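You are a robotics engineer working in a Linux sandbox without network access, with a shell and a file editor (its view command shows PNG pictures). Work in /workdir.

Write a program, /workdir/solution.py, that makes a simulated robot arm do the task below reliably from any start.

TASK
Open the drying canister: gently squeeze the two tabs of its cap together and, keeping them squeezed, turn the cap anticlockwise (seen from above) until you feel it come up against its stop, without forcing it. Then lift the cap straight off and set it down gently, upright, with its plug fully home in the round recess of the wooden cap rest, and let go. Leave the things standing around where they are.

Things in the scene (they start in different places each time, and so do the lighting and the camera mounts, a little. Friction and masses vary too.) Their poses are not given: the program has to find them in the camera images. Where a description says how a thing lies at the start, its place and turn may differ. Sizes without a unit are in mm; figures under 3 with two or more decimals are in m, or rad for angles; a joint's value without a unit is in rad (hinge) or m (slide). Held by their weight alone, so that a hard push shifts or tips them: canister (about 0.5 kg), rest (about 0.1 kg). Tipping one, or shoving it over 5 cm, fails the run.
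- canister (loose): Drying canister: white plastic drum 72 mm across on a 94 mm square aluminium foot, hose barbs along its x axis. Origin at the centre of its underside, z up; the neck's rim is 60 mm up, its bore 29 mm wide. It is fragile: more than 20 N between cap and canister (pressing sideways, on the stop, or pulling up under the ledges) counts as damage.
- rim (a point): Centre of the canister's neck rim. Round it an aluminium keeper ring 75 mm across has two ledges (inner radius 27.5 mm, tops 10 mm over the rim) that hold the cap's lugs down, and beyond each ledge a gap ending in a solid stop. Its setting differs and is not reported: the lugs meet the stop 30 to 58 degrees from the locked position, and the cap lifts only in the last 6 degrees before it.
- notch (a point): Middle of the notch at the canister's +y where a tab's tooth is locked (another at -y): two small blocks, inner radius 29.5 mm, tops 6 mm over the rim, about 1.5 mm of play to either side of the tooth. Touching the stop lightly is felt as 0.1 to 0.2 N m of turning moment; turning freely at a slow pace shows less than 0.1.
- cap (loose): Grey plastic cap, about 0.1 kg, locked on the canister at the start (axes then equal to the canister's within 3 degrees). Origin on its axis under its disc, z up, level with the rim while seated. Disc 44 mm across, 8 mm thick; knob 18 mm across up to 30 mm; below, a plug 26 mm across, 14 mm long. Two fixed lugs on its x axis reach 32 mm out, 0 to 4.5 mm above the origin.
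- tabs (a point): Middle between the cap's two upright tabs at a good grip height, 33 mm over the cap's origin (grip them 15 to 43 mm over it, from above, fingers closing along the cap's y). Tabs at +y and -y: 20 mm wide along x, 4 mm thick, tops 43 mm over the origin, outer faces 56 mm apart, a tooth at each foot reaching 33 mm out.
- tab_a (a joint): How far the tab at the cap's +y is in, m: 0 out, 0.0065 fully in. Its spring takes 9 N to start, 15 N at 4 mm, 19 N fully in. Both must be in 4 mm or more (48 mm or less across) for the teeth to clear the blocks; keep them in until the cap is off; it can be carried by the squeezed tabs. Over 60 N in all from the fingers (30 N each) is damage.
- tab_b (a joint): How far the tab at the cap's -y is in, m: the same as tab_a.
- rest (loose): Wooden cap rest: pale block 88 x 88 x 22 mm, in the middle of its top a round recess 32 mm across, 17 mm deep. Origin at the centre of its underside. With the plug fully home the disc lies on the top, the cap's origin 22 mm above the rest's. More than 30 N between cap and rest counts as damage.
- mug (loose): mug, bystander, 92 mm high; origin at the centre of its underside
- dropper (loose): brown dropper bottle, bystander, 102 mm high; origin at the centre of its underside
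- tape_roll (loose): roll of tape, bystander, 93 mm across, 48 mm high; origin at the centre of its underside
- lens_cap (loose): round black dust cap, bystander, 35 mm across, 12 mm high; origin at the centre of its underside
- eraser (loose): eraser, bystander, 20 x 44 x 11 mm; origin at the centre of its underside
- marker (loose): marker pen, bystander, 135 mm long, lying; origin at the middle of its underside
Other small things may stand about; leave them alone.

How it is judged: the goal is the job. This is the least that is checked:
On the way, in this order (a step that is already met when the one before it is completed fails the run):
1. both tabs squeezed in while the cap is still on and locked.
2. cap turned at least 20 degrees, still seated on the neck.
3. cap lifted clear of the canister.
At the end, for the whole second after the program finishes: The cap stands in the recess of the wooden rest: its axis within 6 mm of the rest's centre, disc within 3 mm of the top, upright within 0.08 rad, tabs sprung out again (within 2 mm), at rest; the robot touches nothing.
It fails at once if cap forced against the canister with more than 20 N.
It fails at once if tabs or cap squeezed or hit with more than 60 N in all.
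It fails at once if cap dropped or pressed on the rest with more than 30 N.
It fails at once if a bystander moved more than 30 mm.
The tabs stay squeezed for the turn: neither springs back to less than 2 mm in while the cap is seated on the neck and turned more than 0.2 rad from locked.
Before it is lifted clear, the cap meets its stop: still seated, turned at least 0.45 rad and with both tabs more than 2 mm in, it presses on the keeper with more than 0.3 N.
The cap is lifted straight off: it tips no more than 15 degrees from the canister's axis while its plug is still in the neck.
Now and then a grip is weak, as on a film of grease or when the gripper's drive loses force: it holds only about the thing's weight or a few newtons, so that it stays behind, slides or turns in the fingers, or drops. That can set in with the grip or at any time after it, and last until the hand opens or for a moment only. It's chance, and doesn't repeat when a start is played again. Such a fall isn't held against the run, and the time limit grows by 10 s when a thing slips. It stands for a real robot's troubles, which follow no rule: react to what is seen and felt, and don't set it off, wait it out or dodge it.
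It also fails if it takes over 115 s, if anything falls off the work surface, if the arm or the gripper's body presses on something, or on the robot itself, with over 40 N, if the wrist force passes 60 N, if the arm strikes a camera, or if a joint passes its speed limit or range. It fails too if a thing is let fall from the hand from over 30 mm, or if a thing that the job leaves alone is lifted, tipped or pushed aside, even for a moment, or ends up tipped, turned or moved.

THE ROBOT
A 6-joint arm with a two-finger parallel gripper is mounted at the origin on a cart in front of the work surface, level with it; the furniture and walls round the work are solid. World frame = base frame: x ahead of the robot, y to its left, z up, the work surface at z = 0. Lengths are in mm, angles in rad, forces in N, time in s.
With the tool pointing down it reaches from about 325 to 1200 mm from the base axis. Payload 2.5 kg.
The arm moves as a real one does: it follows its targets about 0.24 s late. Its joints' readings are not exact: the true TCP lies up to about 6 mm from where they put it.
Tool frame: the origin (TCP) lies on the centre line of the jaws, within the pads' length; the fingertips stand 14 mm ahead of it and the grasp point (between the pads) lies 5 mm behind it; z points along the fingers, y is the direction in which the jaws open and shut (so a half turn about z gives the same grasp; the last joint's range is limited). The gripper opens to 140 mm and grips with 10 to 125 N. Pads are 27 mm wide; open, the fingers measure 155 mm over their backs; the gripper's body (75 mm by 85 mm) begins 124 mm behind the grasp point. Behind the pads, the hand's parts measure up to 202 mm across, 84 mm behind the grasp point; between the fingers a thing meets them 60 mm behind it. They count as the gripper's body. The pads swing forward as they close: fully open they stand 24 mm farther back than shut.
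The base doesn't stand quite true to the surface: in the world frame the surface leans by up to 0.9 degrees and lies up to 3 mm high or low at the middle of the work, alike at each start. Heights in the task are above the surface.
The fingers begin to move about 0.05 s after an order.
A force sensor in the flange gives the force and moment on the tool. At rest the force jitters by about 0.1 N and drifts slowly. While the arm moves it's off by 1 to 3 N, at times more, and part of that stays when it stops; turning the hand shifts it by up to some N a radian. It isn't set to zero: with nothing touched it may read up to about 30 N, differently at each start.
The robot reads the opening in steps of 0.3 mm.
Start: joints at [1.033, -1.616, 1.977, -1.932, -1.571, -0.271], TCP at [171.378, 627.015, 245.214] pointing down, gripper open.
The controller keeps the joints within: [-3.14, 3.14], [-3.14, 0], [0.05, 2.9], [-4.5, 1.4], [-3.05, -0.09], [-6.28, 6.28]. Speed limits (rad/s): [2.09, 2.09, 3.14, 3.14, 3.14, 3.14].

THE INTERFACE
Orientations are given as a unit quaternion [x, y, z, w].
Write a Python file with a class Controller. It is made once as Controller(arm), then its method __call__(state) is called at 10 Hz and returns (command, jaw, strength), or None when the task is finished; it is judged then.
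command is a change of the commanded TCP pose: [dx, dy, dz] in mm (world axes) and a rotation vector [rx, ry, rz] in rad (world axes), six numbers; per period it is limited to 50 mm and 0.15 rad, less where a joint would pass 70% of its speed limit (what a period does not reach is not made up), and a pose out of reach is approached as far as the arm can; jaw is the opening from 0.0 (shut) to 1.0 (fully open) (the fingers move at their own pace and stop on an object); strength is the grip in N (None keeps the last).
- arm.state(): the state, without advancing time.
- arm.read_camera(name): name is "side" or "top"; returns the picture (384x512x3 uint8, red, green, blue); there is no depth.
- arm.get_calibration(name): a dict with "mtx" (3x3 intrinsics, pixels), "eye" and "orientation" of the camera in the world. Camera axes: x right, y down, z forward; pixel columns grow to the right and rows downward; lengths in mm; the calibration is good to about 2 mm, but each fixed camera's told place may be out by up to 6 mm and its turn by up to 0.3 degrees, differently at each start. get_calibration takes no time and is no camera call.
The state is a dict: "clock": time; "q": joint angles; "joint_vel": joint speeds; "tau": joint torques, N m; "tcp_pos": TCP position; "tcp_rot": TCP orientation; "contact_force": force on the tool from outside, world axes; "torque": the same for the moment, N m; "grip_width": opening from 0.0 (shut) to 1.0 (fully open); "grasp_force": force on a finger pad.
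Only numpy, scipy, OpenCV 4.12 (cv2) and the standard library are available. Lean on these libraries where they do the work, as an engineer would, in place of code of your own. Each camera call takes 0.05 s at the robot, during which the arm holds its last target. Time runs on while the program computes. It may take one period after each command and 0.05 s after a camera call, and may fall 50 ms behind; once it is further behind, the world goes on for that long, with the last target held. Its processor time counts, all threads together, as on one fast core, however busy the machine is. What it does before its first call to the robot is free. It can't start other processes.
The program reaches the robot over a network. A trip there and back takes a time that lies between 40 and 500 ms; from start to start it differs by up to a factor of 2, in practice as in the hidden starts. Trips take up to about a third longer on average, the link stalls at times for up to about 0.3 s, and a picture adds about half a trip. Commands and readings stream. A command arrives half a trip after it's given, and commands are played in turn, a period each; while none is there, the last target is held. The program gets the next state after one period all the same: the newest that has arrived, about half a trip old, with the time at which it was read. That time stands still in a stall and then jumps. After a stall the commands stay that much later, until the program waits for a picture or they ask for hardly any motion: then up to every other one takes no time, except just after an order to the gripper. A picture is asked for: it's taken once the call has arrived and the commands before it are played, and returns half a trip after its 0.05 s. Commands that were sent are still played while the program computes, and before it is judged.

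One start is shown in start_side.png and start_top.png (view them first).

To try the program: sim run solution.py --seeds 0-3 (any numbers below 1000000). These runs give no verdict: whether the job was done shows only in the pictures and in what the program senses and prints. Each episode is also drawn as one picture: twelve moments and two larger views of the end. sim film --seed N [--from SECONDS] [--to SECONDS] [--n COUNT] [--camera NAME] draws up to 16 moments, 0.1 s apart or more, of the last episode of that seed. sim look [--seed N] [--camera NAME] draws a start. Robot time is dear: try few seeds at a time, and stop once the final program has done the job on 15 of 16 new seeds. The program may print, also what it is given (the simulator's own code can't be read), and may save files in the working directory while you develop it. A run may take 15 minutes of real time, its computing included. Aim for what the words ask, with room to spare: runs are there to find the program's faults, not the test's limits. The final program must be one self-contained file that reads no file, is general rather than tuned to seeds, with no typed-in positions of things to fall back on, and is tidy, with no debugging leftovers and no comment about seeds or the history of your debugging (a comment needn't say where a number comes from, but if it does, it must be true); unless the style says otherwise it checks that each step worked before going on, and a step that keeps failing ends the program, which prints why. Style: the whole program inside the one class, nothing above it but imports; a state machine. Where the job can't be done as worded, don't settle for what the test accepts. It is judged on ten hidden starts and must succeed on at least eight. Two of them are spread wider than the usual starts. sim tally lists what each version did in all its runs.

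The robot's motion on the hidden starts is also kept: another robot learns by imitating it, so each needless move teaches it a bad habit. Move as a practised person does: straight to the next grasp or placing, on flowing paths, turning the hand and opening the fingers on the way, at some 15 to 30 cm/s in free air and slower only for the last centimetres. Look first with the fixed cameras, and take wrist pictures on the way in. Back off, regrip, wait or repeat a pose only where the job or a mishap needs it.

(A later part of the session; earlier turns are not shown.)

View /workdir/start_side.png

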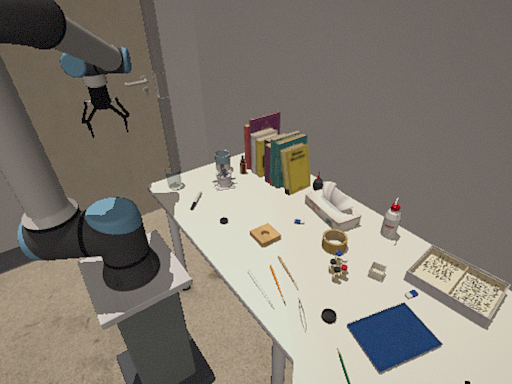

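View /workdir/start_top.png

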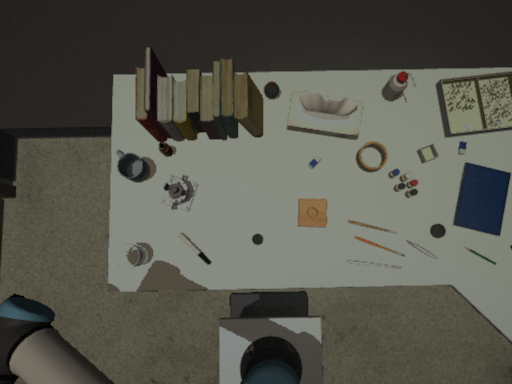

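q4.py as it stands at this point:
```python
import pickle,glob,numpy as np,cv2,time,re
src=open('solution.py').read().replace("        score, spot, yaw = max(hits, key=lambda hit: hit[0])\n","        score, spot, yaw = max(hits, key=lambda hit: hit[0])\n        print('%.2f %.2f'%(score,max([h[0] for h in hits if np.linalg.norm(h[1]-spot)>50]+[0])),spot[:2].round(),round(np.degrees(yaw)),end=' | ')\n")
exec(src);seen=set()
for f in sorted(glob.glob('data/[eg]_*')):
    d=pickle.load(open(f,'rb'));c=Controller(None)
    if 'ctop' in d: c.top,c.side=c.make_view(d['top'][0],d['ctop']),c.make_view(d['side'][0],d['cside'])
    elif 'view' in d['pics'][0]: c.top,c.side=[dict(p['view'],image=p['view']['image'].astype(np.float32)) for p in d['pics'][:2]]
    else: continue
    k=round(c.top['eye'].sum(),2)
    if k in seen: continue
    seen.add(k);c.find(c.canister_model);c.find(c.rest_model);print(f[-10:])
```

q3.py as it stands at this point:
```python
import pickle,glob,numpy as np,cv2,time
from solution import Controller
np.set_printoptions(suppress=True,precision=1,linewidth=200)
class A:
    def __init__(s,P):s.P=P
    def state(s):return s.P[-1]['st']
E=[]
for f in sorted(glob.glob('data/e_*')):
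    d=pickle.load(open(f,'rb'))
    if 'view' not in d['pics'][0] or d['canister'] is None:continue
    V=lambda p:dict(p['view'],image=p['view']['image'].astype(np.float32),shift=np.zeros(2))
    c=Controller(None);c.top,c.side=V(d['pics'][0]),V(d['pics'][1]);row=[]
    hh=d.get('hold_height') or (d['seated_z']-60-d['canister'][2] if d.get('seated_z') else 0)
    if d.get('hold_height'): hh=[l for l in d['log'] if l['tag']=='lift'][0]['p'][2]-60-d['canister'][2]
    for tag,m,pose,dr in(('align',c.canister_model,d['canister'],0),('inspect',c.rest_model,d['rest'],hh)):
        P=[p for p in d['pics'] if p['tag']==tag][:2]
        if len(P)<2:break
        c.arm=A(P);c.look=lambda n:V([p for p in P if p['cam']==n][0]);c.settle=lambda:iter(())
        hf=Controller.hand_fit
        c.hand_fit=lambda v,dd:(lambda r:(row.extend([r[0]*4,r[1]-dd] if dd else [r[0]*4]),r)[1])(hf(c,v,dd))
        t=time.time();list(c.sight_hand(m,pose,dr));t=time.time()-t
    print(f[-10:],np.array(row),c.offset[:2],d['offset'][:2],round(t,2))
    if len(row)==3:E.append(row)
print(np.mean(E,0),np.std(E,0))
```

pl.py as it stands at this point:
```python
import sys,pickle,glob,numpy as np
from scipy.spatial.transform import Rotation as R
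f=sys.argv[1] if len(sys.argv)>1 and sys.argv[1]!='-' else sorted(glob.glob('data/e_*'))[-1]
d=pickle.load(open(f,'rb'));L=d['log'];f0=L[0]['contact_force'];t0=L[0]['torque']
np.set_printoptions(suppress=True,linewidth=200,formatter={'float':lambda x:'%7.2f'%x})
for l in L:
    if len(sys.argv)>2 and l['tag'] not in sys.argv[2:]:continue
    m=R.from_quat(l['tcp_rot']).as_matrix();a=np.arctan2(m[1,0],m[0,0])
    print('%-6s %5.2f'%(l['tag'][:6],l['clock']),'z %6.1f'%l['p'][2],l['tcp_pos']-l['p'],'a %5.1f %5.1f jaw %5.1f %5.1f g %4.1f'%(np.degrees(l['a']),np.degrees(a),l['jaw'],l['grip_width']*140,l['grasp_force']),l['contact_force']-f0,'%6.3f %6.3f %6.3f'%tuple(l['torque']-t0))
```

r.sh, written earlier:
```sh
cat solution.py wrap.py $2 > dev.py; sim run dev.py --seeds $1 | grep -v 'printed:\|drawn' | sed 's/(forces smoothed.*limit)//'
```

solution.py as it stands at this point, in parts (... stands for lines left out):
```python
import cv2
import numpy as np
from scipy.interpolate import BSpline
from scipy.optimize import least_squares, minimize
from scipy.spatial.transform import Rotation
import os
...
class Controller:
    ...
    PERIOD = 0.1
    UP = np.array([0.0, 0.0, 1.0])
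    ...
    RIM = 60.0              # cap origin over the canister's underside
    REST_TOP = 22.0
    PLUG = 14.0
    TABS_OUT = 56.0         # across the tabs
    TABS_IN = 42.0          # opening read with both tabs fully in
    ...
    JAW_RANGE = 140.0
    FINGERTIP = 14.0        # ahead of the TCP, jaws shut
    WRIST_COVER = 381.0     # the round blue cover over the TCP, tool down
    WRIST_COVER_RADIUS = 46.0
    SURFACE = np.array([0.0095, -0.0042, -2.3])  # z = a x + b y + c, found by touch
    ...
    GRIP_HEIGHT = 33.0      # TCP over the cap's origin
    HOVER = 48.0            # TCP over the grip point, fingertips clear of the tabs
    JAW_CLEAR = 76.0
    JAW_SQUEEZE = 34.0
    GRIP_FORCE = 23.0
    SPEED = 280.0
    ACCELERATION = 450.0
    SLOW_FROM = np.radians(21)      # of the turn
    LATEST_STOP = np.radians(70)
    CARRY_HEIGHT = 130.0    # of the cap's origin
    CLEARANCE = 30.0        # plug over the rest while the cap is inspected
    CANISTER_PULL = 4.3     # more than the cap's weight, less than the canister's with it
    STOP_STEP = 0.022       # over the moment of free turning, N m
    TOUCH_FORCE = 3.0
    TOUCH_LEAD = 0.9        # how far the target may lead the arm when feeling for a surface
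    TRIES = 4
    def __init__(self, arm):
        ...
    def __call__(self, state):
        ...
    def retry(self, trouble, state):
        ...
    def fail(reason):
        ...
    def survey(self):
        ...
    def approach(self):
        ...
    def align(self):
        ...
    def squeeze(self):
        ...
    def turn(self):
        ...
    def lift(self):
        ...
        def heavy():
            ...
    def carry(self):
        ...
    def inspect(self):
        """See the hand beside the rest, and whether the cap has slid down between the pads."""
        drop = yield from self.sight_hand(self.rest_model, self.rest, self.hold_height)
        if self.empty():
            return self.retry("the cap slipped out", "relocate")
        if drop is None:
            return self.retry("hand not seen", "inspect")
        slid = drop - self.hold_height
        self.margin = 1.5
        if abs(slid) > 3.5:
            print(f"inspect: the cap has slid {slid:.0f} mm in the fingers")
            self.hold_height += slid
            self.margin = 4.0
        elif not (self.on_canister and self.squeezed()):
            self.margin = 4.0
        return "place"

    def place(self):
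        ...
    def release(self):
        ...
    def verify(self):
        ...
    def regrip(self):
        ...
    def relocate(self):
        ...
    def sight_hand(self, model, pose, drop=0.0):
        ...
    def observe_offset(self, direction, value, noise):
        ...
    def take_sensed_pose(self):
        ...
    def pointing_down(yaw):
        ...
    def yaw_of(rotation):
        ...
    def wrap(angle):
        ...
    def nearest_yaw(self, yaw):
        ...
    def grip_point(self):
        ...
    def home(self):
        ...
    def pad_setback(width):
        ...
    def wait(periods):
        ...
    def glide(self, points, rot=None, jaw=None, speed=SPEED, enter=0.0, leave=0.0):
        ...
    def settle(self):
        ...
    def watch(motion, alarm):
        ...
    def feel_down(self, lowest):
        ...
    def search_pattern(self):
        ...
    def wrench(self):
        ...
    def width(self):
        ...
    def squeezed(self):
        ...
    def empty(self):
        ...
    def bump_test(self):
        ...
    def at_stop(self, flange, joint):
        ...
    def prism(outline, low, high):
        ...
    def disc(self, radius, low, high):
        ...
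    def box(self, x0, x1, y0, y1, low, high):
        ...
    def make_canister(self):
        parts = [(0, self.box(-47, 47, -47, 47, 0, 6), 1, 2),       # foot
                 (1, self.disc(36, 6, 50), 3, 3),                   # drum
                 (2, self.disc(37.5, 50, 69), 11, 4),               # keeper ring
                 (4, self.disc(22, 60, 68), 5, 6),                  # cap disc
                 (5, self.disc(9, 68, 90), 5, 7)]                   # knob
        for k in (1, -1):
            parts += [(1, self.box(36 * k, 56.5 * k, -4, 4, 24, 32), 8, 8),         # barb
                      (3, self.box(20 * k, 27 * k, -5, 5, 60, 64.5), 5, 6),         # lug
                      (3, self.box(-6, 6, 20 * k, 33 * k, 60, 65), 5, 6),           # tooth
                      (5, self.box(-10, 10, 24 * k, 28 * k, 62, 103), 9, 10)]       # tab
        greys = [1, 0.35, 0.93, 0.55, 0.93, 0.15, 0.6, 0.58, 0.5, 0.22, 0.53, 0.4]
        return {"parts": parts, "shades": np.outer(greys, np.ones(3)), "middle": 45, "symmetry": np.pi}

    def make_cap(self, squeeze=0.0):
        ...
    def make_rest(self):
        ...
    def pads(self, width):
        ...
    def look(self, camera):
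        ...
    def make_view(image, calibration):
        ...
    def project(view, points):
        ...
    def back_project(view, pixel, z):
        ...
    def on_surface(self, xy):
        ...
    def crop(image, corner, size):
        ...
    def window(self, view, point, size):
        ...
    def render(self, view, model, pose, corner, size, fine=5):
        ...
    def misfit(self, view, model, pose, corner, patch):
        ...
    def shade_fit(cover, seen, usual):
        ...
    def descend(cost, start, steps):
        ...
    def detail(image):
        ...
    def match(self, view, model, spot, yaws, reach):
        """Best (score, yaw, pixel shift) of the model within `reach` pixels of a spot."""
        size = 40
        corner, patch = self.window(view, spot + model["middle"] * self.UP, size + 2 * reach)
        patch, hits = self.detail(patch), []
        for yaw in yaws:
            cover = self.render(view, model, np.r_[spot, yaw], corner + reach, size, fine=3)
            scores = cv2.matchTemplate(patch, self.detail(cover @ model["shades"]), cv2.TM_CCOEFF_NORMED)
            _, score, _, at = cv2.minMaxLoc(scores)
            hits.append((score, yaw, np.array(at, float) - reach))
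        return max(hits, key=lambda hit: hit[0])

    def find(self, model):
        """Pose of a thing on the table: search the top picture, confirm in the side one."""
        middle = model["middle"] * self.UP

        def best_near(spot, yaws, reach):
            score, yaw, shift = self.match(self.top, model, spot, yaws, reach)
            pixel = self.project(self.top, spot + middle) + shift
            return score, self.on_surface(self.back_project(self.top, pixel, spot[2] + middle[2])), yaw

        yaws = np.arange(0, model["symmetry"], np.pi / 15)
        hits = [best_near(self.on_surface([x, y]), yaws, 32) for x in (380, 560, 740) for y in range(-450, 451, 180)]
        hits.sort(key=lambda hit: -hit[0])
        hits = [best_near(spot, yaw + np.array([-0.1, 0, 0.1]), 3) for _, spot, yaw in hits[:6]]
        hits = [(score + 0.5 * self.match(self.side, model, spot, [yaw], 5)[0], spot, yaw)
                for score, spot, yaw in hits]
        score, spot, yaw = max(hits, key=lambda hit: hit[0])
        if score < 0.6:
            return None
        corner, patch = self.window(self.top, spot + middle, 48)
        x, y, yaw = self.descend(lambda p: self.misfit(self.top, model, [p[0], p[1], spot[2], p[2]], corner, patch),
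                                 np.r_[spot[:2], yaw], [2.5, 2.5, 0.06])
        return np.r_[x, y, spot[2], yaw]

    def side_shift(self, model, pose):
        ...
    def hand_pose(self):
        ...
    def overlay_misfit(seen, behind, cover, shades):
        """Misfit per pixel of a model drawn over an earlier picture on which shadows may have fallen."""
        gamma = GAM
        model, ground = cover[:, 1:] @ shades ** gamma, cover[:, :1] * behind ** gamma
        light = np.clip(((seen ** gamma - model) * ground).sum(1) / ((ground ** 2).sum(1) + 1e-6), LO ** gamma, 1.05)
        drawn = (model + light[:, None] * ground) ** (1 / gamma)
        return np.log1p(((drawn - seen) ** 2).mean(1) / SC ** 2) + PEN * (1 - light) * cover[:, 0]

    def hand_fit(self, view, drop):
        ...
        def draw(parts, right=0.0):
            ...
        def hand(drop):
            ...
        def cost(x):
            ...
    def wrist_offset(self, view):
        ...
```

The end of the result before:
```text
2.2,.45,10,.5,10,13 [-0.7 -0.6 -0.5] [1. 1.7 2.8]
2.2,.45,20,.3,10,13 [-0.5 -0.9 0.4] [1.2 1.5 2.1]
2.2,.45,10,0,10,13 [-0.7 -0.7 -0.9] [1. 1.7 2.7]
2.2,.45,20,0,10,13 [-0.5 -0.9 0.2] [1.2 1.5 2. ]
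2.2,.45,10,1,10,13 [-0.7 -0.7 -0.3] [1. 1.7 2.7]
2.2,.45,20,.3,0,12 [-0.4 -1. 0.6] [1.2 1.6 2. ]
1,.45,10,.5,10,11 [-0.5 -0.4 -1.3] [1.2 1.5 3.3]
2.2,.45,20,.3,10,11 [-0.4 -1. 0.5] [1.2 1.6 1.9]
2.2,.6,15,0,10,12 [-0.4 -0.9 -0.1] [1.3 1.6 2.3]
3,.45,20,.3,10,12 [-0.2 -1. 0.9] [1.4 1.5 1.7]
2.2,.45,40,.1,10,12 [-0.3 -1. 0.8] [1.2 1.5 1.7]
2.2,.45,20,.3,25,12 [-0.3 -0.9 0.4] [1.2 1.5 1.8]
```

```bash
cd /workdir; python3 - <<'E'
import re
s=open('solution.py').read()
s=re.sub(r"import os\nGAM.*\n","",s)
s=s.replace("gamma = GAM","gamma = 2.2                     # the camera blurs in linear light").replace("LO ** gamma","0.45 ** gamma").replace("SC ** 2) + PEN * (1 - light) * cover[:, 0]","35 ** 2)").replace("-10, TOP)","-10, 20)").replace("-PW, PW","-12.5, 12.5")
s=s.replace('''        return {"parts": parts, "shades": np.outer(greys, np.ones(3)), "middle": 45, "symmetry": np.pi}''','''        front_lit = [1, 0.8, 0.9, 0.95, 0.9, 0.45, 0.5, 0.5, 0.5, 0.45, 0.5, 0.9]
        return {"parts": parts, "shades": np.outer(greys, np.ones(3)), "lit": np.outer(front_lit, np.ones(3)),
                "middle": 45, "symmetry": np.pi}''')
s=s.replace('''            scores = cv2.matchTemplate(patch, self.detail(cover @ model["shades"]), cv2.TM_CCOEFF_NORMED)
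            _, score, _, at = cv2.minMaxLoc(scores)
            hits.append((score, yaw, np.array(at, float) - reach))
''','''            for shades in [model[key] for key in ("shades", "lit") if key in model]:
                scores = cv2.matchTemplate(patch, self.detail(cover @ shades), cv2.TM_CCOEFF_NORMED)
                _, score, _, at = cv2.minMaxLoc(scores)
                hits.append((score, yaw, np.array(at, float) - reach))
''').replace("if score < 0.6:","if score < 0.5:")
a=s.index("        slid = drop");b=s.index('        return "place"')
s=s[:a]+'''        slid = drop - self.hold_height
        self.margin = 1.5 if self.on_canister and self.squeezed() else 3.5
        if slid > 4.5:
            print(f"inspect: the cap has slid {slid:.0f} mm down in the fingers")
            self.hold_height, self.margin = drop, 5.0
'''+s[b:]
open('solution.py','w').write(s)
E
export OMP_NUM_THREADS=1; python3 q4.py; sed 's/,hh))/,hh-15))/' q3.py > q3b.py; python3 q3b.py | tail -1;python3 q3.py | tail -1
cat > t2.py <<'E'
_call=Controller.__call__
def call(s,st):
    r=_call(s,st)
    if r is None: return r
    k=sum(l['tag'] in('carry','inspect') for l in s.log)
    if not hasattr(s,'when') and hasattr(s,'rest'): s.when=int(abs(s.rest[0]*977))%14-2;print('drop at',s.when)
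    if s.when<=0: hit=s.phase=='lift' and s.pos[2]>s.hold_height+s.cap_pos[2]+6 and not s.tries or (s.phase=='carry' and k<4 and not s.tries)
    else: hit=s.when<=k<s.when+3
    if hit: return r[0],62/140,r[2]
    return r
Controller.__call__=call
E
sh r.sh 20-27 t2.py
```

```text
0.87 0.53 [499. 114.] 150 | 1.21 0.46 [ 646. -120.] 66 | 018850.pkl
0.92 0.64 [570. 195.] 144 | 1.34 0.52 [553. -64.] 12 | 018895.pkl
0.91 0.53 [535. 115.] 24 | 1.35 0.51 [ 592. -113.] 84 | 026189.pkl
1.07 0.56 [598.  77.] 150 | 1.29 0.56 [ 611. -222.] 72 | 270688.pkl
0.96 0.53 [550. 263.] 162 | 1.34 0.58 [ 548. -214.] 66 | 273195.pkl
1.01 0.54 [564. 225.] 168 | 1.23 0.54 [546. -54.] 78 | 309408.pkl
1.14 0.57 [538.  84.] 162 | 1.31 0.53 [ 430. -142.] 18 | 313315.pkl
0.92 0.53 [515. 270.] 18 | 1.40 0.58 [483. -42.] 84 | 319183.pkl
0.95 0.54 [502.  19.] 12 | 1.38 0.50 [ 488. -145.] 24 | 712303.pkl
0.97 0.52 [404. 180.] 150 | 1.13 0.54 [ 577. -148.] 66 | 716293.pkl
1.13 0.58 [579. 100.] 156 | 1.32 0.55 [ 430. -141.] 66 | 719466.pkl
0.94 0.53 [631. 258.] 162 | 1.38 0.53 [497.  27.] 60 | 769065.pkl
0.85 0.48 [556. 185.] 18 | 1.23 0.51 [636. -67.] 12 | 781620.pkl
1.11 0.59 [519. 124.] 150 | 1.29 0.53 [ 511. -184.] 78 | 790126.pkl
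0.95 0.52 [526.  36.] 156 | 1.33 0.53 [576. -97.] 18 | 794975.pkl
1.08 0.54 [450. 173.] 168 | 1.31 0.52 [ 590. -320.] 18 | 820083.pkl
0.98 0.51 [594.  36.] 168 | 1.38 0.52 [ 489. -110.] 6 | 828201.pkl
0.71 0.52 [565. 195.] 0 | 1.04 0.51 [ 583. -258.] 30 | 842343.pkl
0.98 0.53 [585. 206.] 150 | 1.22 0.56 [ 603. -114.] 0 | 847313.pkl
0.92 0.48 [566. 264.] 150 | 1.30 0.56 [527. -67.] 6 | 857648.pkl
1.00 0.49 [524.  46.] 6 | 1.34 0.54 [ 538. -217.] 72 | 704448.pkl
[-0.3 -0.9 15.1] [1.3 1.5 1.9]
[-0.3 -0.9  0.5] [1.3 1.5 1.5]
seed 20: ran (19.77 s, 1.26 s of it while the program computed)
  peaks : {'wrist_N': 4.72, 'joint_speed': 0.25}
    drop at -2
    carry: the cap slipped out; going to relocate
    Giving up: lost
    data/e_1799224173464.pkl approach 0.0 | align 4.6 | ([5.5 0.6] miss 1.4) | squeeze 5.1 | ([5.4 0.3] miss 0.4) | turn 8.4 | lift 12.7 | carry 14.4 | relocate 15.1 | failed 17.7
    list index out of range
seed 21: ran (23.14 s, 1.43 s of it while the program computed)
  peaks : {'wrist_N': 5.5, 'joint_speed': 0.27}
    drop at -2
    carry: the cap slipped out; going to relocate
    Giving up: lost
    data/e_1799224177746.pkl approach 0.0 | align 5.0 | ([-1.9 -8.4] miss 2.1) | squeeze 5.4 | ([ -3.4 -10.2] miss 2.9) | turn 8.6 | lift 16.1 | carry 17.8 | relocate 18.5 | failed 21.1
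    list index out of range
seed 22: ran (22.35 s, 1.29 s of it while the program computed)
  peaks : {'wrist_N': 5.3, 'joint_speed': 0.31}
    drop at -2
    carry: the cap slipped out; going to relocate
    Giving up: lost
    data/e_1799224184002.pkl approach 0.0 | align 5.1 | ([ 4.3 -0.9] miss -0.2) | squeeze 5.7 | ([ 4.4 -0.5] miss -0.4) | turn 9.3 | lift 14.7 | carry 16.4 | relocate 17.2 | failed 20.1
    list index out of range
seed 23: ran (20.06 s, 1.38 s of it while the program computed)
  peaks : {'wrist_N': 5.29, 'joint_speed': 0.28}
    drop at 4
    carry: the cap slipped out; going to relocate
    Giving up: lost
    data/e_1799224176111.pkl approach 0.0 | align 5.1 | ([ 1.5 -0. ] miss -1.8) | squeeze 5.5 | ([2.1 0.8] miss -1.2) | turn 8.9 | lift 12.0 | carry 13.7 | relocate 14.9 | failed 17.8
    list index out of range
seed 24: ran (25.02 s, 1.57 s of it while the program computed)
  peaks : {'wrist_N': 5.64, 'joint_speed': 0.3}
    drop at 10
    inspect: the cap slipped out; going to relocate
    Giving up: lost
    data/e_1799224222865.pkl approach 0.0 | align 5.2 | ([  8.2 -11.4] miss 2.1) | squeeze 5.6 | ([  7.8 -12.3] miss 1.2) | turn 8.8 | lift 16.3 | carry 18.0 | inspect 19.3 | (slid 3.6) | ([  7.6 -12.1] miss 1.2) | relocate 19.7 | failed 23.0
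    list index out of range
seed 25: ran (20.22 s, 1.35 s of it while the program computed)
  peaks : {'wrist_N': 5.5, 'joint_speed': 0.32}
    drop at 7
    carry: the cap slipped out; going to relocate
    Giving up: lost
    data/e_1799224214478.pkl approach 0.0 | align 4.7 | ([ 7.6 -3. ] miss 1.3) | squeeze 5.0 | ([ 8.3 -1.6] miss -1.9) | turn 8.1 | lift 12.7 | carry 14.4 | relocate 15.7 | failed 18.3
    list index out of range
seed 26: ran (23.87 s, 1.44 s of it while the program computed)
  peaks : {'wrist_N': 5.0, 'joint_speed': 0.26}
    drop at 9
    carry: the cap slipped out; going to relocate
    Giving up: lost
    data/e_1799224220346.pkl approach 0.0 | align 5.1 | ([ 8.9 -6.5] miss 1.3) | squeeze 5.5 | ([ 8.9 -6.3] miss -0.4) | turn 8.6 | lift 16.1 | carry 17.8 | relocate 19.3 | failed 21.9
    list index out of range
seed 27: ran (27.65 s, 1.36 s of it while the program computed)
  peaks : {'wrist_N': 5.15, 'joint_speed': 0.27}
    drop at 7
    lift: the cap is still under the ledges; going to turn
    carry: the cap slipped out; going to relocate
    Giving up: lost
    data/e_1799224236114.pkl approach 0.0 | align 4.8 | ([-2.1 -3. ] miss -2.7) | squeeze 5.3 | ([-2.1 -2.9] miss -0.1) | turn 8.7 | lift 14.6 | turn 17.1 | lift 20.1 | carry 21.8 | relocate 23.1 | failed 25.6
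    list index out of range
8 run
```

```bash
cd /workdir; mkdir -p drops; cp $(ls data/e_* | tail -8) drops/; cat > q6.py <<'E'
import pickle,glob,numpy as np,cv2
from solution import Controller
c=Controller(None);out=[]
for f in sorted(glob.glob('drops/e_*')):
    d=pickle.load(open(f,'rb'));P=d['pics'][-2:]
    out.append(cv2.resize(np.hstack([cv2.convertScaleAbs(P[0]['view']['image'][130:270,150:380],alpha=1.3),P[1]['view']['image'][140:280,190:340]])[...,::-1],None,fx=2.5,fy=2.5,interpolation=cv2.INTER_CUBIC))
cv2.imwrite('z.png',np.vstack([np.hstack(out[i:i+2]) for i in range(0,len(out),2)]))
E
python3 q6.py; python3 pl.py data/e_1799224236114.pkl turn lift | tail -82 | cut -c1-175; python3 -c "
import pickle,numpy as np
L=pickle.load(open('data/e_1799224236114.pkl','rb'))['log']
print([round(-l['tau'][5],3).item() for l in L if l['tag'] in('turn','lift')]);print([l['contact_force'][2]-L[0]['contact_force'][2] for l in L if l['tag']=='squeeze'][9:14])"
```

View /workdir/z.png

```text
turn   13.58 z   97.2 [   0.39   -0.13    0.34] a  63.2  59.6 jaw  34.0  41.3 g 22.5 [  -0.08   -2.23    2.42] -0.637 -0.342 -0.048
turn   13.68 z   97.2 [   0.40   -0.12    0.35] a  63.8  60.2 jaw  34.0  41.3 g 22.6 [   0.38   -1.30    2.22] -0.637 -0.346 -0.046
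turn   13.79 z   97.2 [   0.41   -0.14    0.35] a  64.4  60.8 jaw  34.0  41.3 g 22.6 [   0.78   -1.39    3.02] -0.628 -0.350 -0.047
turn   13.89 z   97.2 [   0.40   -0.13    0.36] a  65.0  61.4 jaw  34.0  41.3 g 22.6 [   0.32   -1.59    2.28] -0.648 -0.351 -0.045
turn   13.98 z   97.2 [   0.41   -0.13    0.36] a  65.6  62.0 jaw  34.0  41.3 g 22.6 [   0.63   -1.91    2.89] -0.639 -0.353 -0.044
turn   14.09 z   97.2 [   0.42   -0.13    0.36] a  66.2  62.6 jaw  34.0  41.3 g 22.6 [   1.54   -1.61    2.63] -0.651 -0.371 -0.059
turn   14.19 z   97.2 [   0.41   -0.13    0.36] a  66.8  63.2 jaw  34.0  41.3 g 22.6 [   0.66   -1.59    2.96] -0.668 -0.359 -0.039
turn   14.29 z   97.2 [   0.41   -0.14    0.36] a  67.4  63.8 jaw  34.0  41.3 g 22.6 [   0.42   -1.74    2.17] -0.661 -0.354 -0.042
turn   14.39 z   97.2 [   0.43   -0.13    0.37] a  68.0  64.4 jaw  34.0  41.3 g 22.6 [   1.04   -1.77    3.01] -0.623 -0.380 -0.053
turn   14.49 z   97.2 [   0.40   -0.09    0.36] a  68.6  65.0 jaw  34.0  41.3 g 22.7 [   0.42   -0.78    2.94] -0.398 -0.231 -0.069
lift   14.59 z   97.2 [   0.38   -0.07    0.36] a  65.6  65.6 jaw  34.0  41.3 g 22.8 [   0.29   -0.48    2.94] -0.288 -0.117 -0.069
lift   14.68 z   97.2 [   0.38   -0.06    0.36] a  65.6  66.2 jaw  34.0  41.3 g 22.8 [  -0.16   -0.05    3.55] -0.266 -0.051 -0.063
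lift   14.79 z   97.2 [   0.37   -0.05    0.36] a  65.6  66.8 jaw  34.0  41.3 g 22.8 [  -0.27    0.47    4.19] -0.258 -0.014 -0.070
lift   14.89 z   98.1 [   0.37   -0.05   -0.52] a  65.6  67.4 jaw  34.0  41.3 g 22.9 [  -0.60    0.54    4.05] -0.251  0.009 -0.066
lift   14.98 z   99.1 [   0.38   -0.05   -1.53] a  65.6  67.5 jaw  34.0  41.3 g 22.8 [  -0.49    0.35    3.31] -0.252 -0.029 -0.039
lift   15.08 z  100.1 [   0.42   -0.03   -2.52] a  65.6  66.8 jaw  34.0  41.3 g 22.7 [  -0.41   -0.18    3.55] -0.172 -0.293  0.013
lift   15.19 z  101.1 [   0.44   -0.02   -3.53] a  65.6  66.2 jaw  34.0  41.3 g 22.7 [  -0.14   -0.11    3.34] -0.102 -0.327  0.017
lift   15.29 z  102.1 [   0.38   -0.02   -4.46] a  65.6  65.9 jaw  34.0  40.9 g 22.5 [   0.28    0.07    1.43] -0.167 -0.421  0.002
lift   15.39 z  103.2 [   0.12   -0.06   -5.28] a  65.6  65.7 jaw  34.0  40.9 g 22.7 [  -0.33   -0.91   -2.56] -0.281 -0.256 -0.012
lift   15.49 z  104.2 [  -0.05   -0.06   -5.72] a  65.6  65.6 jaw  34.0  40.9 g 22.7 [  -0.56   -1.53   -2.68] -0.324 -0.194 -0.013
lift   15.57 z  105.2 [  -0.06   -0.05   -6.11] a  65.6  65.6 jaw  34.0  40.9 g 22.7 [  -1.14   -0.74   -2.33] -0.296 -0.187 -0.004
lift   15.69 z  106.2 [  -0.24   -0.03   -6.11] a  65.6  65.6 jaw  34.0  40.9 g 22.9 [  -0.58   -0.36   -4.76]  0.032 -0.141 -0.018
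lift   15.78 z  107.2 [  -0.36    0.02   -6.35] a  65.6  65.6 jaw  34.0  40.9 g 22.9 [  -0.35   -0.09   -5.10]  0.099 -0.141 -0.016
lift   15.89 z  106.0 [  -0.37    0.02   -4.07] a  65.6  65.6 jaw  34.0  40.9 g 22.9 [  -0.88    0.39   -5.32]  0.102 -0.126 -0.009
lift   15.98 z  104.5 [  -0.38    0.01   -1.70] a  65.6  65.6 jaw  34.0  40.9 g 22.9 [  -1.21    0.08   -5.18]  0.099 -0.109 -0.011
lift   16.08 z  103.1 [  -0.38    0.01    0.75] a  65.6  65.6 jaw  34.0  40.9 g 23.0 [  -0.83   -0.69   -5.60]  0.083 -0.112 -0.012
lift   16.18 z  101.6 [  -0.38    0.02    3.15] a  65.6  65.6 jaw  34.0  40.9 g 23.0 [  -0.92   -0.88   -5.75]  0.078 -0.108 -0.013
lift   16.29 z  100.2 [  -0.32    0.01    5.47] a  65.6  65.6 jaw  34.0  40.9 g 23.0 [  -0.70   -0.74   -5.24]  0.057 -0.107 -0.014
lift   16.39 z   98.7 [  -0.34    0.01    6.80] a  65.6  65.6 jaw  34.0  40.9 g 23.1 [  -1.83   -1.15   -4.74] -0.108  0.030 -0.014
lift   16.48 z   97.5 [  -0.36   -0.02    7.33] a  65.6  65.6 jaw  34.0  40.9 g 23.1 [  -2.38   -0.76   -4.97] -0.105  0.075 -0.004
lift   16.58 z   97.5 [  -0.37   -0.02    6.24] a  65.6  65.6 jaw  34.0  40.9 g 23.1 [  -1.63   -0.29   -4.70] -0.069  0.061 -0.013
lift   16.68 z   97.5 [  -0.38   -0.02    4.95] a  65.6  65.6 jaw  34.0  40.9 g 23.1 [  -1.26   -1.25   -4.09] -0.082  0.054 -0.001
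lift   16.78 z   97.5 [  -0.39   -0.01    3.56] a  65.6  65.6 jaw  34.0  40.9 g 23.1 [  -1.30    0.00   -3.67] -0.060  0.062 -0.007
lift   16.88 z   97.5 [  -0.36   -0.00    2.19] a  65.6  65.6 jaw  34.0  40.9 g 23.6 [  -0.73    0.34   -1.55] -0.006  0.063 -0.009
lift   16.99 z   97.5 [  -0.16    0.00    1.14] a  65.6  65.6 jaw  34.0  40.9 g 23.7 [  -0.44   -0.15   -0.99] -0.012 -0.002 -0.007
turn   17.09 z   97.5 [  -0.14   -0.01    0.50] a  62.1  65.6 jaw  34.0  40.9 g 23.7 [  -0.27   -0.03   -0.20] -0.007 -0.004 -0.008
turn   17.19 z   97.5 [  -0.07    0.02    0.24] a  58.6  65.6 jaw  34.0  40.9 g 24.3 [  -1.26    0.42    3.00]  0.035  0.276 -0.008
turn   17.29 z   97.5 [   0.04   -0.00    0.21] a  59.2  65.6 jaw  34.0  40.9 g 24.6 [  -1.56    0.59    3.93]  0.030  0.387 -0.018
turn   17.38 z   97.5 [   0.08    0.02    0.19] a  59.8  65.6 jaw  34.0  40.9 g 24.7 [  -1.21    0.52    4.53]  0.026  0.423 -0.023
turn   17.49 z   97.5 [   0.17    0.02    0.20] a  60.4  65.0 jaw  34.0  40.9 g 24.5 [   0.50    0.12    3.26]  0.008 -0.137  0.004
turn   17.58 z   97.5 [   0.24    0.01    0.23] a  61.0  63.4 jaw  34.0  40.9 g 24.4 [   0.19   -0.16    2.17] -0.004 -0.227  0.009
turn   17.68 z   97.5 [   0.25    0.01    0.25] a  61.6  61.4 jaw  34.0  40.9 g 24.4 [  -0.55    0.07    1.23] -0.003 -0.233  0.005
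turn   17.79 z   97.5 [   0.25   -0.00    0.25] a  62.2  60.3 jaw  34.0  40.9 g 24.4 [  -1.00   -0.05    1.51] -0.007 -0.214  0.004
turn   17.89 z   97.5 [   0.24    0.01    0.26] a  62.8  60.1 jaw  34.0  40.9 g 24.4 [  -0.88    0.06    1.82] -0.002 -0.210  0.003
turn   17.98 z   97.4 [   0.22    0.01    0.26] a  63.4  60.2 jaw  34.0  40.9 g 24.5 [  -1.21    0.05    1.64] -0.013 -0.043 -0.009
turn   18.07 z   97.4 [   0.19    0.00    0.26] a  64.0  60.5 jaw  34.0  40.9 g 24.6 [  -1.26   -0.67    2.42] -0.083  0.158 -0.019
turn   18.07 z   97.4 [   0.19    0.00    0.26] a  64.6  60.5 jaw  34.0  40.9 g 24.6 [  -1.26   -0.67    2.42] -0.083  0.158 -0.019
turn   18.28 z   97.4 [   0.17   -0.02    0.23] a  65.2  61.6 jaw  34.0  40.9 g 24.8 [  -1.38   -1.22    4.11] -0.217  0.358 -0.034
turn   18.39 z   97.4 [   0.15   -0.02    0.22] a  65.8  62.2 jaw  34.0  40.9 g 24.8 [  -1.22   -1.50    3.77] -0.241  0.370 -0.035
turn   18.49 z   97.4 [   0.18   -0.03    0.22] a  66.4  62.6 jaw  34.0  40.9 g 24.8 [  -1.50   -0.86    4.13] -0.244  0.378 -0.037
turn   18.59 z   97.4 [   0.17   -0.04    0.21] a  67.0  63.1 jaw  34.0  40.9 g 24.9 [  -1.30   -0.57    3.95] -0.238  0.385 -0.031
turn   18.68 z   97.4 [   0.18   -0.03    0.22] a  67.6  63.6 jaw  34.0  40.9 g 24.9 [  -1.38   -0.52    4.72] -0.256  0.367 -0.039
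turn   18.79 z   97.4 [   0.19   -0.04    0.23] a  68.2  64.2 jaw  34.0  40.9 g 24.9 [  -1.33   -0.27    3.96] -0.256  0.384 -0.032
turn   18.89 z   97.4 [   0.19   -0.03    0.22] a  68.8  64.8 jaw  34.0  40.9 g 24.9 [  -2.08   -0.24    4.19] -0.257  0.396 -0.029
turn   18.99 z   97.4 [   0.20   -0.03    0.23] a  69.4  65.4 jaw  34.0  40.9 g 24.9 [  -2.08   -0.66    4.30] -0.284  0.400 -0.031
turn   19.09 z   97.4 [   0.20   -0.04    0.24] a  70.0  66.0 jaw  34.0  40.9 g 24.9 [  -2.03   -0.70    4.18] -0.276  0.395 -0.028
turn   19.18 z   97.4 [   0.20   -0.04    0.23] a  70.6  66.5 jaw  34.0  40.9 g 24.9 [  -1.61   -0.26    3.85] -0.264  0.380 -0.029
turn   19.27 z   97.4 [   0.20   -0.03    0.24] a  71.2  67.0 jaw  34.0  40.9 g 24.9 [  -1.58   -0.61    3.72] -0.276  0.380 -0.031
turn   19.39 z   97.4 [   0.21   -0.05    0.23] a  71.8  67.8 jaw  34.0  40.9 g 24.9 [  -1.95    0.19    3.50] -0.252  0.390 -0.022
turn   19.48 z   97.4 [   0.20   -0.03    0.23] a  72.4  68.3 jaw  34.0  40.9 g 24.9 [  -1.98   -0.17    3.61] -0.258  0.397 -0.021
turn   19.57 z   97.4 [   0.19   -0.04    0.23] a  73.0  68.8 jaw  34.0  40.9 g 24.9 [  -2.24    0.25    3.89] -0.247  0.398 -0.028
turn   19.69 z   97.4 [   0.20   -0.03    0.23] a  73.6  69.6 jaw  34.0  40.9 g 24.9 [  -1.36    0.31    4.15] -0.242  0.382 -0.026
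turn   19.78 z   97.4 [   0.21   -0.03    0.24] a  74.2  70.1 jaw  34.0  40.9 g 24.9 [  -1.71   -0.48    4.14] -0.266  0.394 -0.025
turn   19.89 z   97.4 [   0.22   -0.05    0.24] a  74.8  70.7 jaw  34.0  40.9 g 24.9 [  -1.52   -0.36    4.13] -0.275  0.397 -0.026
turn   19.99 z   97.4 [   0.23   -0.05    0.24] a  75.4  71.3 jaw  34.0  40.9 g 24.8 [  -0.66   -0.50    3.33] -0.269  0.044 -0.063
lift   20.09 z   97.4 [   0.27   -0.04    0.26] a  72.4  71.9 jaw  34.0  40.9 g 24.7 [  -0.68   -0.56    3.24] -0.238  0.015 -0.063
lift   20.18 z   97.4 [   0.27   -0.05    0.26] a  72.4  72.5 jaw  34.0  40.9 g 24.7 [  -0.96   -0.27    3.14] -0.222  0.010 -0.064
lift   20.29 z   97.4 [   0.27   -0.04    0.26] a  72.4  73.1 jaw  34.0  40.9 g 24.7 [  -0.43   -0.09    2.44] -0.228  0.001 -0.053
lift   20.39 z   98.3 [   0.27   -0.05   -0.63] a  72.4  73.7 jaw  34.0  40.9 g 24.7 [  -1.26    0.19    2.41] -0.222  0.021 -0.056
lift   20.49 z   99.3 [   0.28   -0.04   -1.62] a  72.4  74.3 jaw  34.0  40.9 g 24.7 [  -0.37    0.07    2.63] -0.203 -0.020 -0.057
lift   20.58 z  100.3 [   0.29   -0.04   -2.63] a  72.4  74.2 jaw  34.0  40.9 g 24.7 [  -0.50   -0.01    2.99] -0.196 -0.122 -0.008
lift   20.69 z  101.4 [   0.32   -0.02   -3.63] a  72.4  73.4 jaw  34.0  40.9 g 24.6 [   0.85    0.82    2.93] -0.032 -0.314  0.012
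lift   20.79 z  102.4 [   0.23   -0.01   -4.54] a  72.4  72.9 jaw  34.0  40.9 g 24.1 [  -0.10    0.12    0.47] -0.045 -0.159  0.004
lift   20.89 z  103.4 [  -0.09   -0.00   -5.32] a  72.4  72.6 jaw  34.0  40.9 g 23.7 [  -0.72   -0.59   -0.94] -0.017  0.046 -0.005
lift   20.99 z  104.4 [  -0.13    0.00   -5.64] a  72.4  72.5 jaw  34.0  40.9 g 23.7 [  -0.89   -0.11   -0.88] -0.007  0.019 -0.001
lift   21.09 z  105.4 [  -0.13   -0.00   -5.77] a  72.4  72.4 jaw  34.0  40.9 g 23.7 [  -0.94    0.47   -1.45]  0.001  0.022 -0.000
lift   21.17 z  106.4 [  -0.13   -0.00   -6.07] a  72.4  72.4 jaw  34.0  40.9 g 23.7 [  -1.22   -0.56   -1.45] -0.027  0.039 -0.003
lift   21.27 z  107.4 [  -0.11    0.00   -6.10] a  72.4  72.4 jaw  34.0  40.9 g 23.7 [  -1.24   -0.09   -0.74] -0.011  0.033 -0.003
lift   21.38 z  109.7 [  -0.11   -0.00   -7.15] a  72.4  72.4 jaw  34.0  40.9 g 23.7 [  -0.71   -0.04   -1.44] -0.007  0.022 -0.007
lift   21.49 z  114.1 [  -0.13    0.00  -10.53] a  72.4  72.4 jaw  34.0  40.9 g 23.7 [  -0.69    0.21   -1.54] -0.012  0.028 -0.001
lift   21.59 z  118.8 [  -0.11    0.00  -14.16] a  72.4  72.4 jaw  34.0  40.9 g 23.7 [  -0.37    0.65   -1.77]  0.006  0.005 -0.006
lift   21.68 z  123.4 [  -0.12   -0.00  -17.90] a  72.4  72.4 jaw  34.0  40.9 g 23.7 [   0.36    0.67   -2.23]  0.013 -0.005 -0.010
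[-0.002, -0.0, 0.001, 0.09, 0.671, 0.433, 0.243, 0.136, 0.066, 0.034, 0.029, 0.02, 0.016, 0.011, 0.013, 0.013, 0.01, -0.048, -0.392, -0.252, -0.125, -0.063, -0.018, 0.002, 0.019, 0.012, 0.018, 0.023, 0.027, 0.024, 0.027, 0.023, 0.025, 0.025, 0.037, 0.023, 0.026, 0.029, 0.029, 0.033, 0.03, 0.033, 0.026, 0.034, 0.028, 0.034, 0.028, 0.028, 0.032, 0.031, 0.026, 0.035, 0.033, 0.038, 0.033, 0.026, 0.035, 0.028, 0.055, 0.055, 0.064, 0.058, -0.426, -1.281, 0.204, 0.258, 0.165, 0.093, 0.05, 0.02, 0.021, 0.008, 0.008, 0.008, 0.004, 0.006, 0.012, 0.001, -0.003, 0.002, -0.006, -0.002, -0.009, -0.0, 0.0, 0.009, 0.015, -0.196, -1.401, -0.718, 1.114, 0.813, 0.446, 0.265, 0.147, 0.147, 0.005, -0.047, 0.095, 0.08, 0.05, 0.04, 0.032, 0.031, 0.024, 0.023, 0.026, 0.026, 0.025, 0.02, 0.028, 0.019, 0.022, 0.063, 0.053, 0.048, 0.05, 0.056, -0.908, -0.805, 0.259, 0.247, 0.157, 0.08, 0.047, 0.019, 0.011, 0.003, -0.003, 0.003, 0.0]
[np.float64(0.10606881859392292), np.float64(0.2706442366079367), np.float64(0.22135682719182537), np.float64(0.7739308301834047), np.float64(0.6033650212019008)]
```

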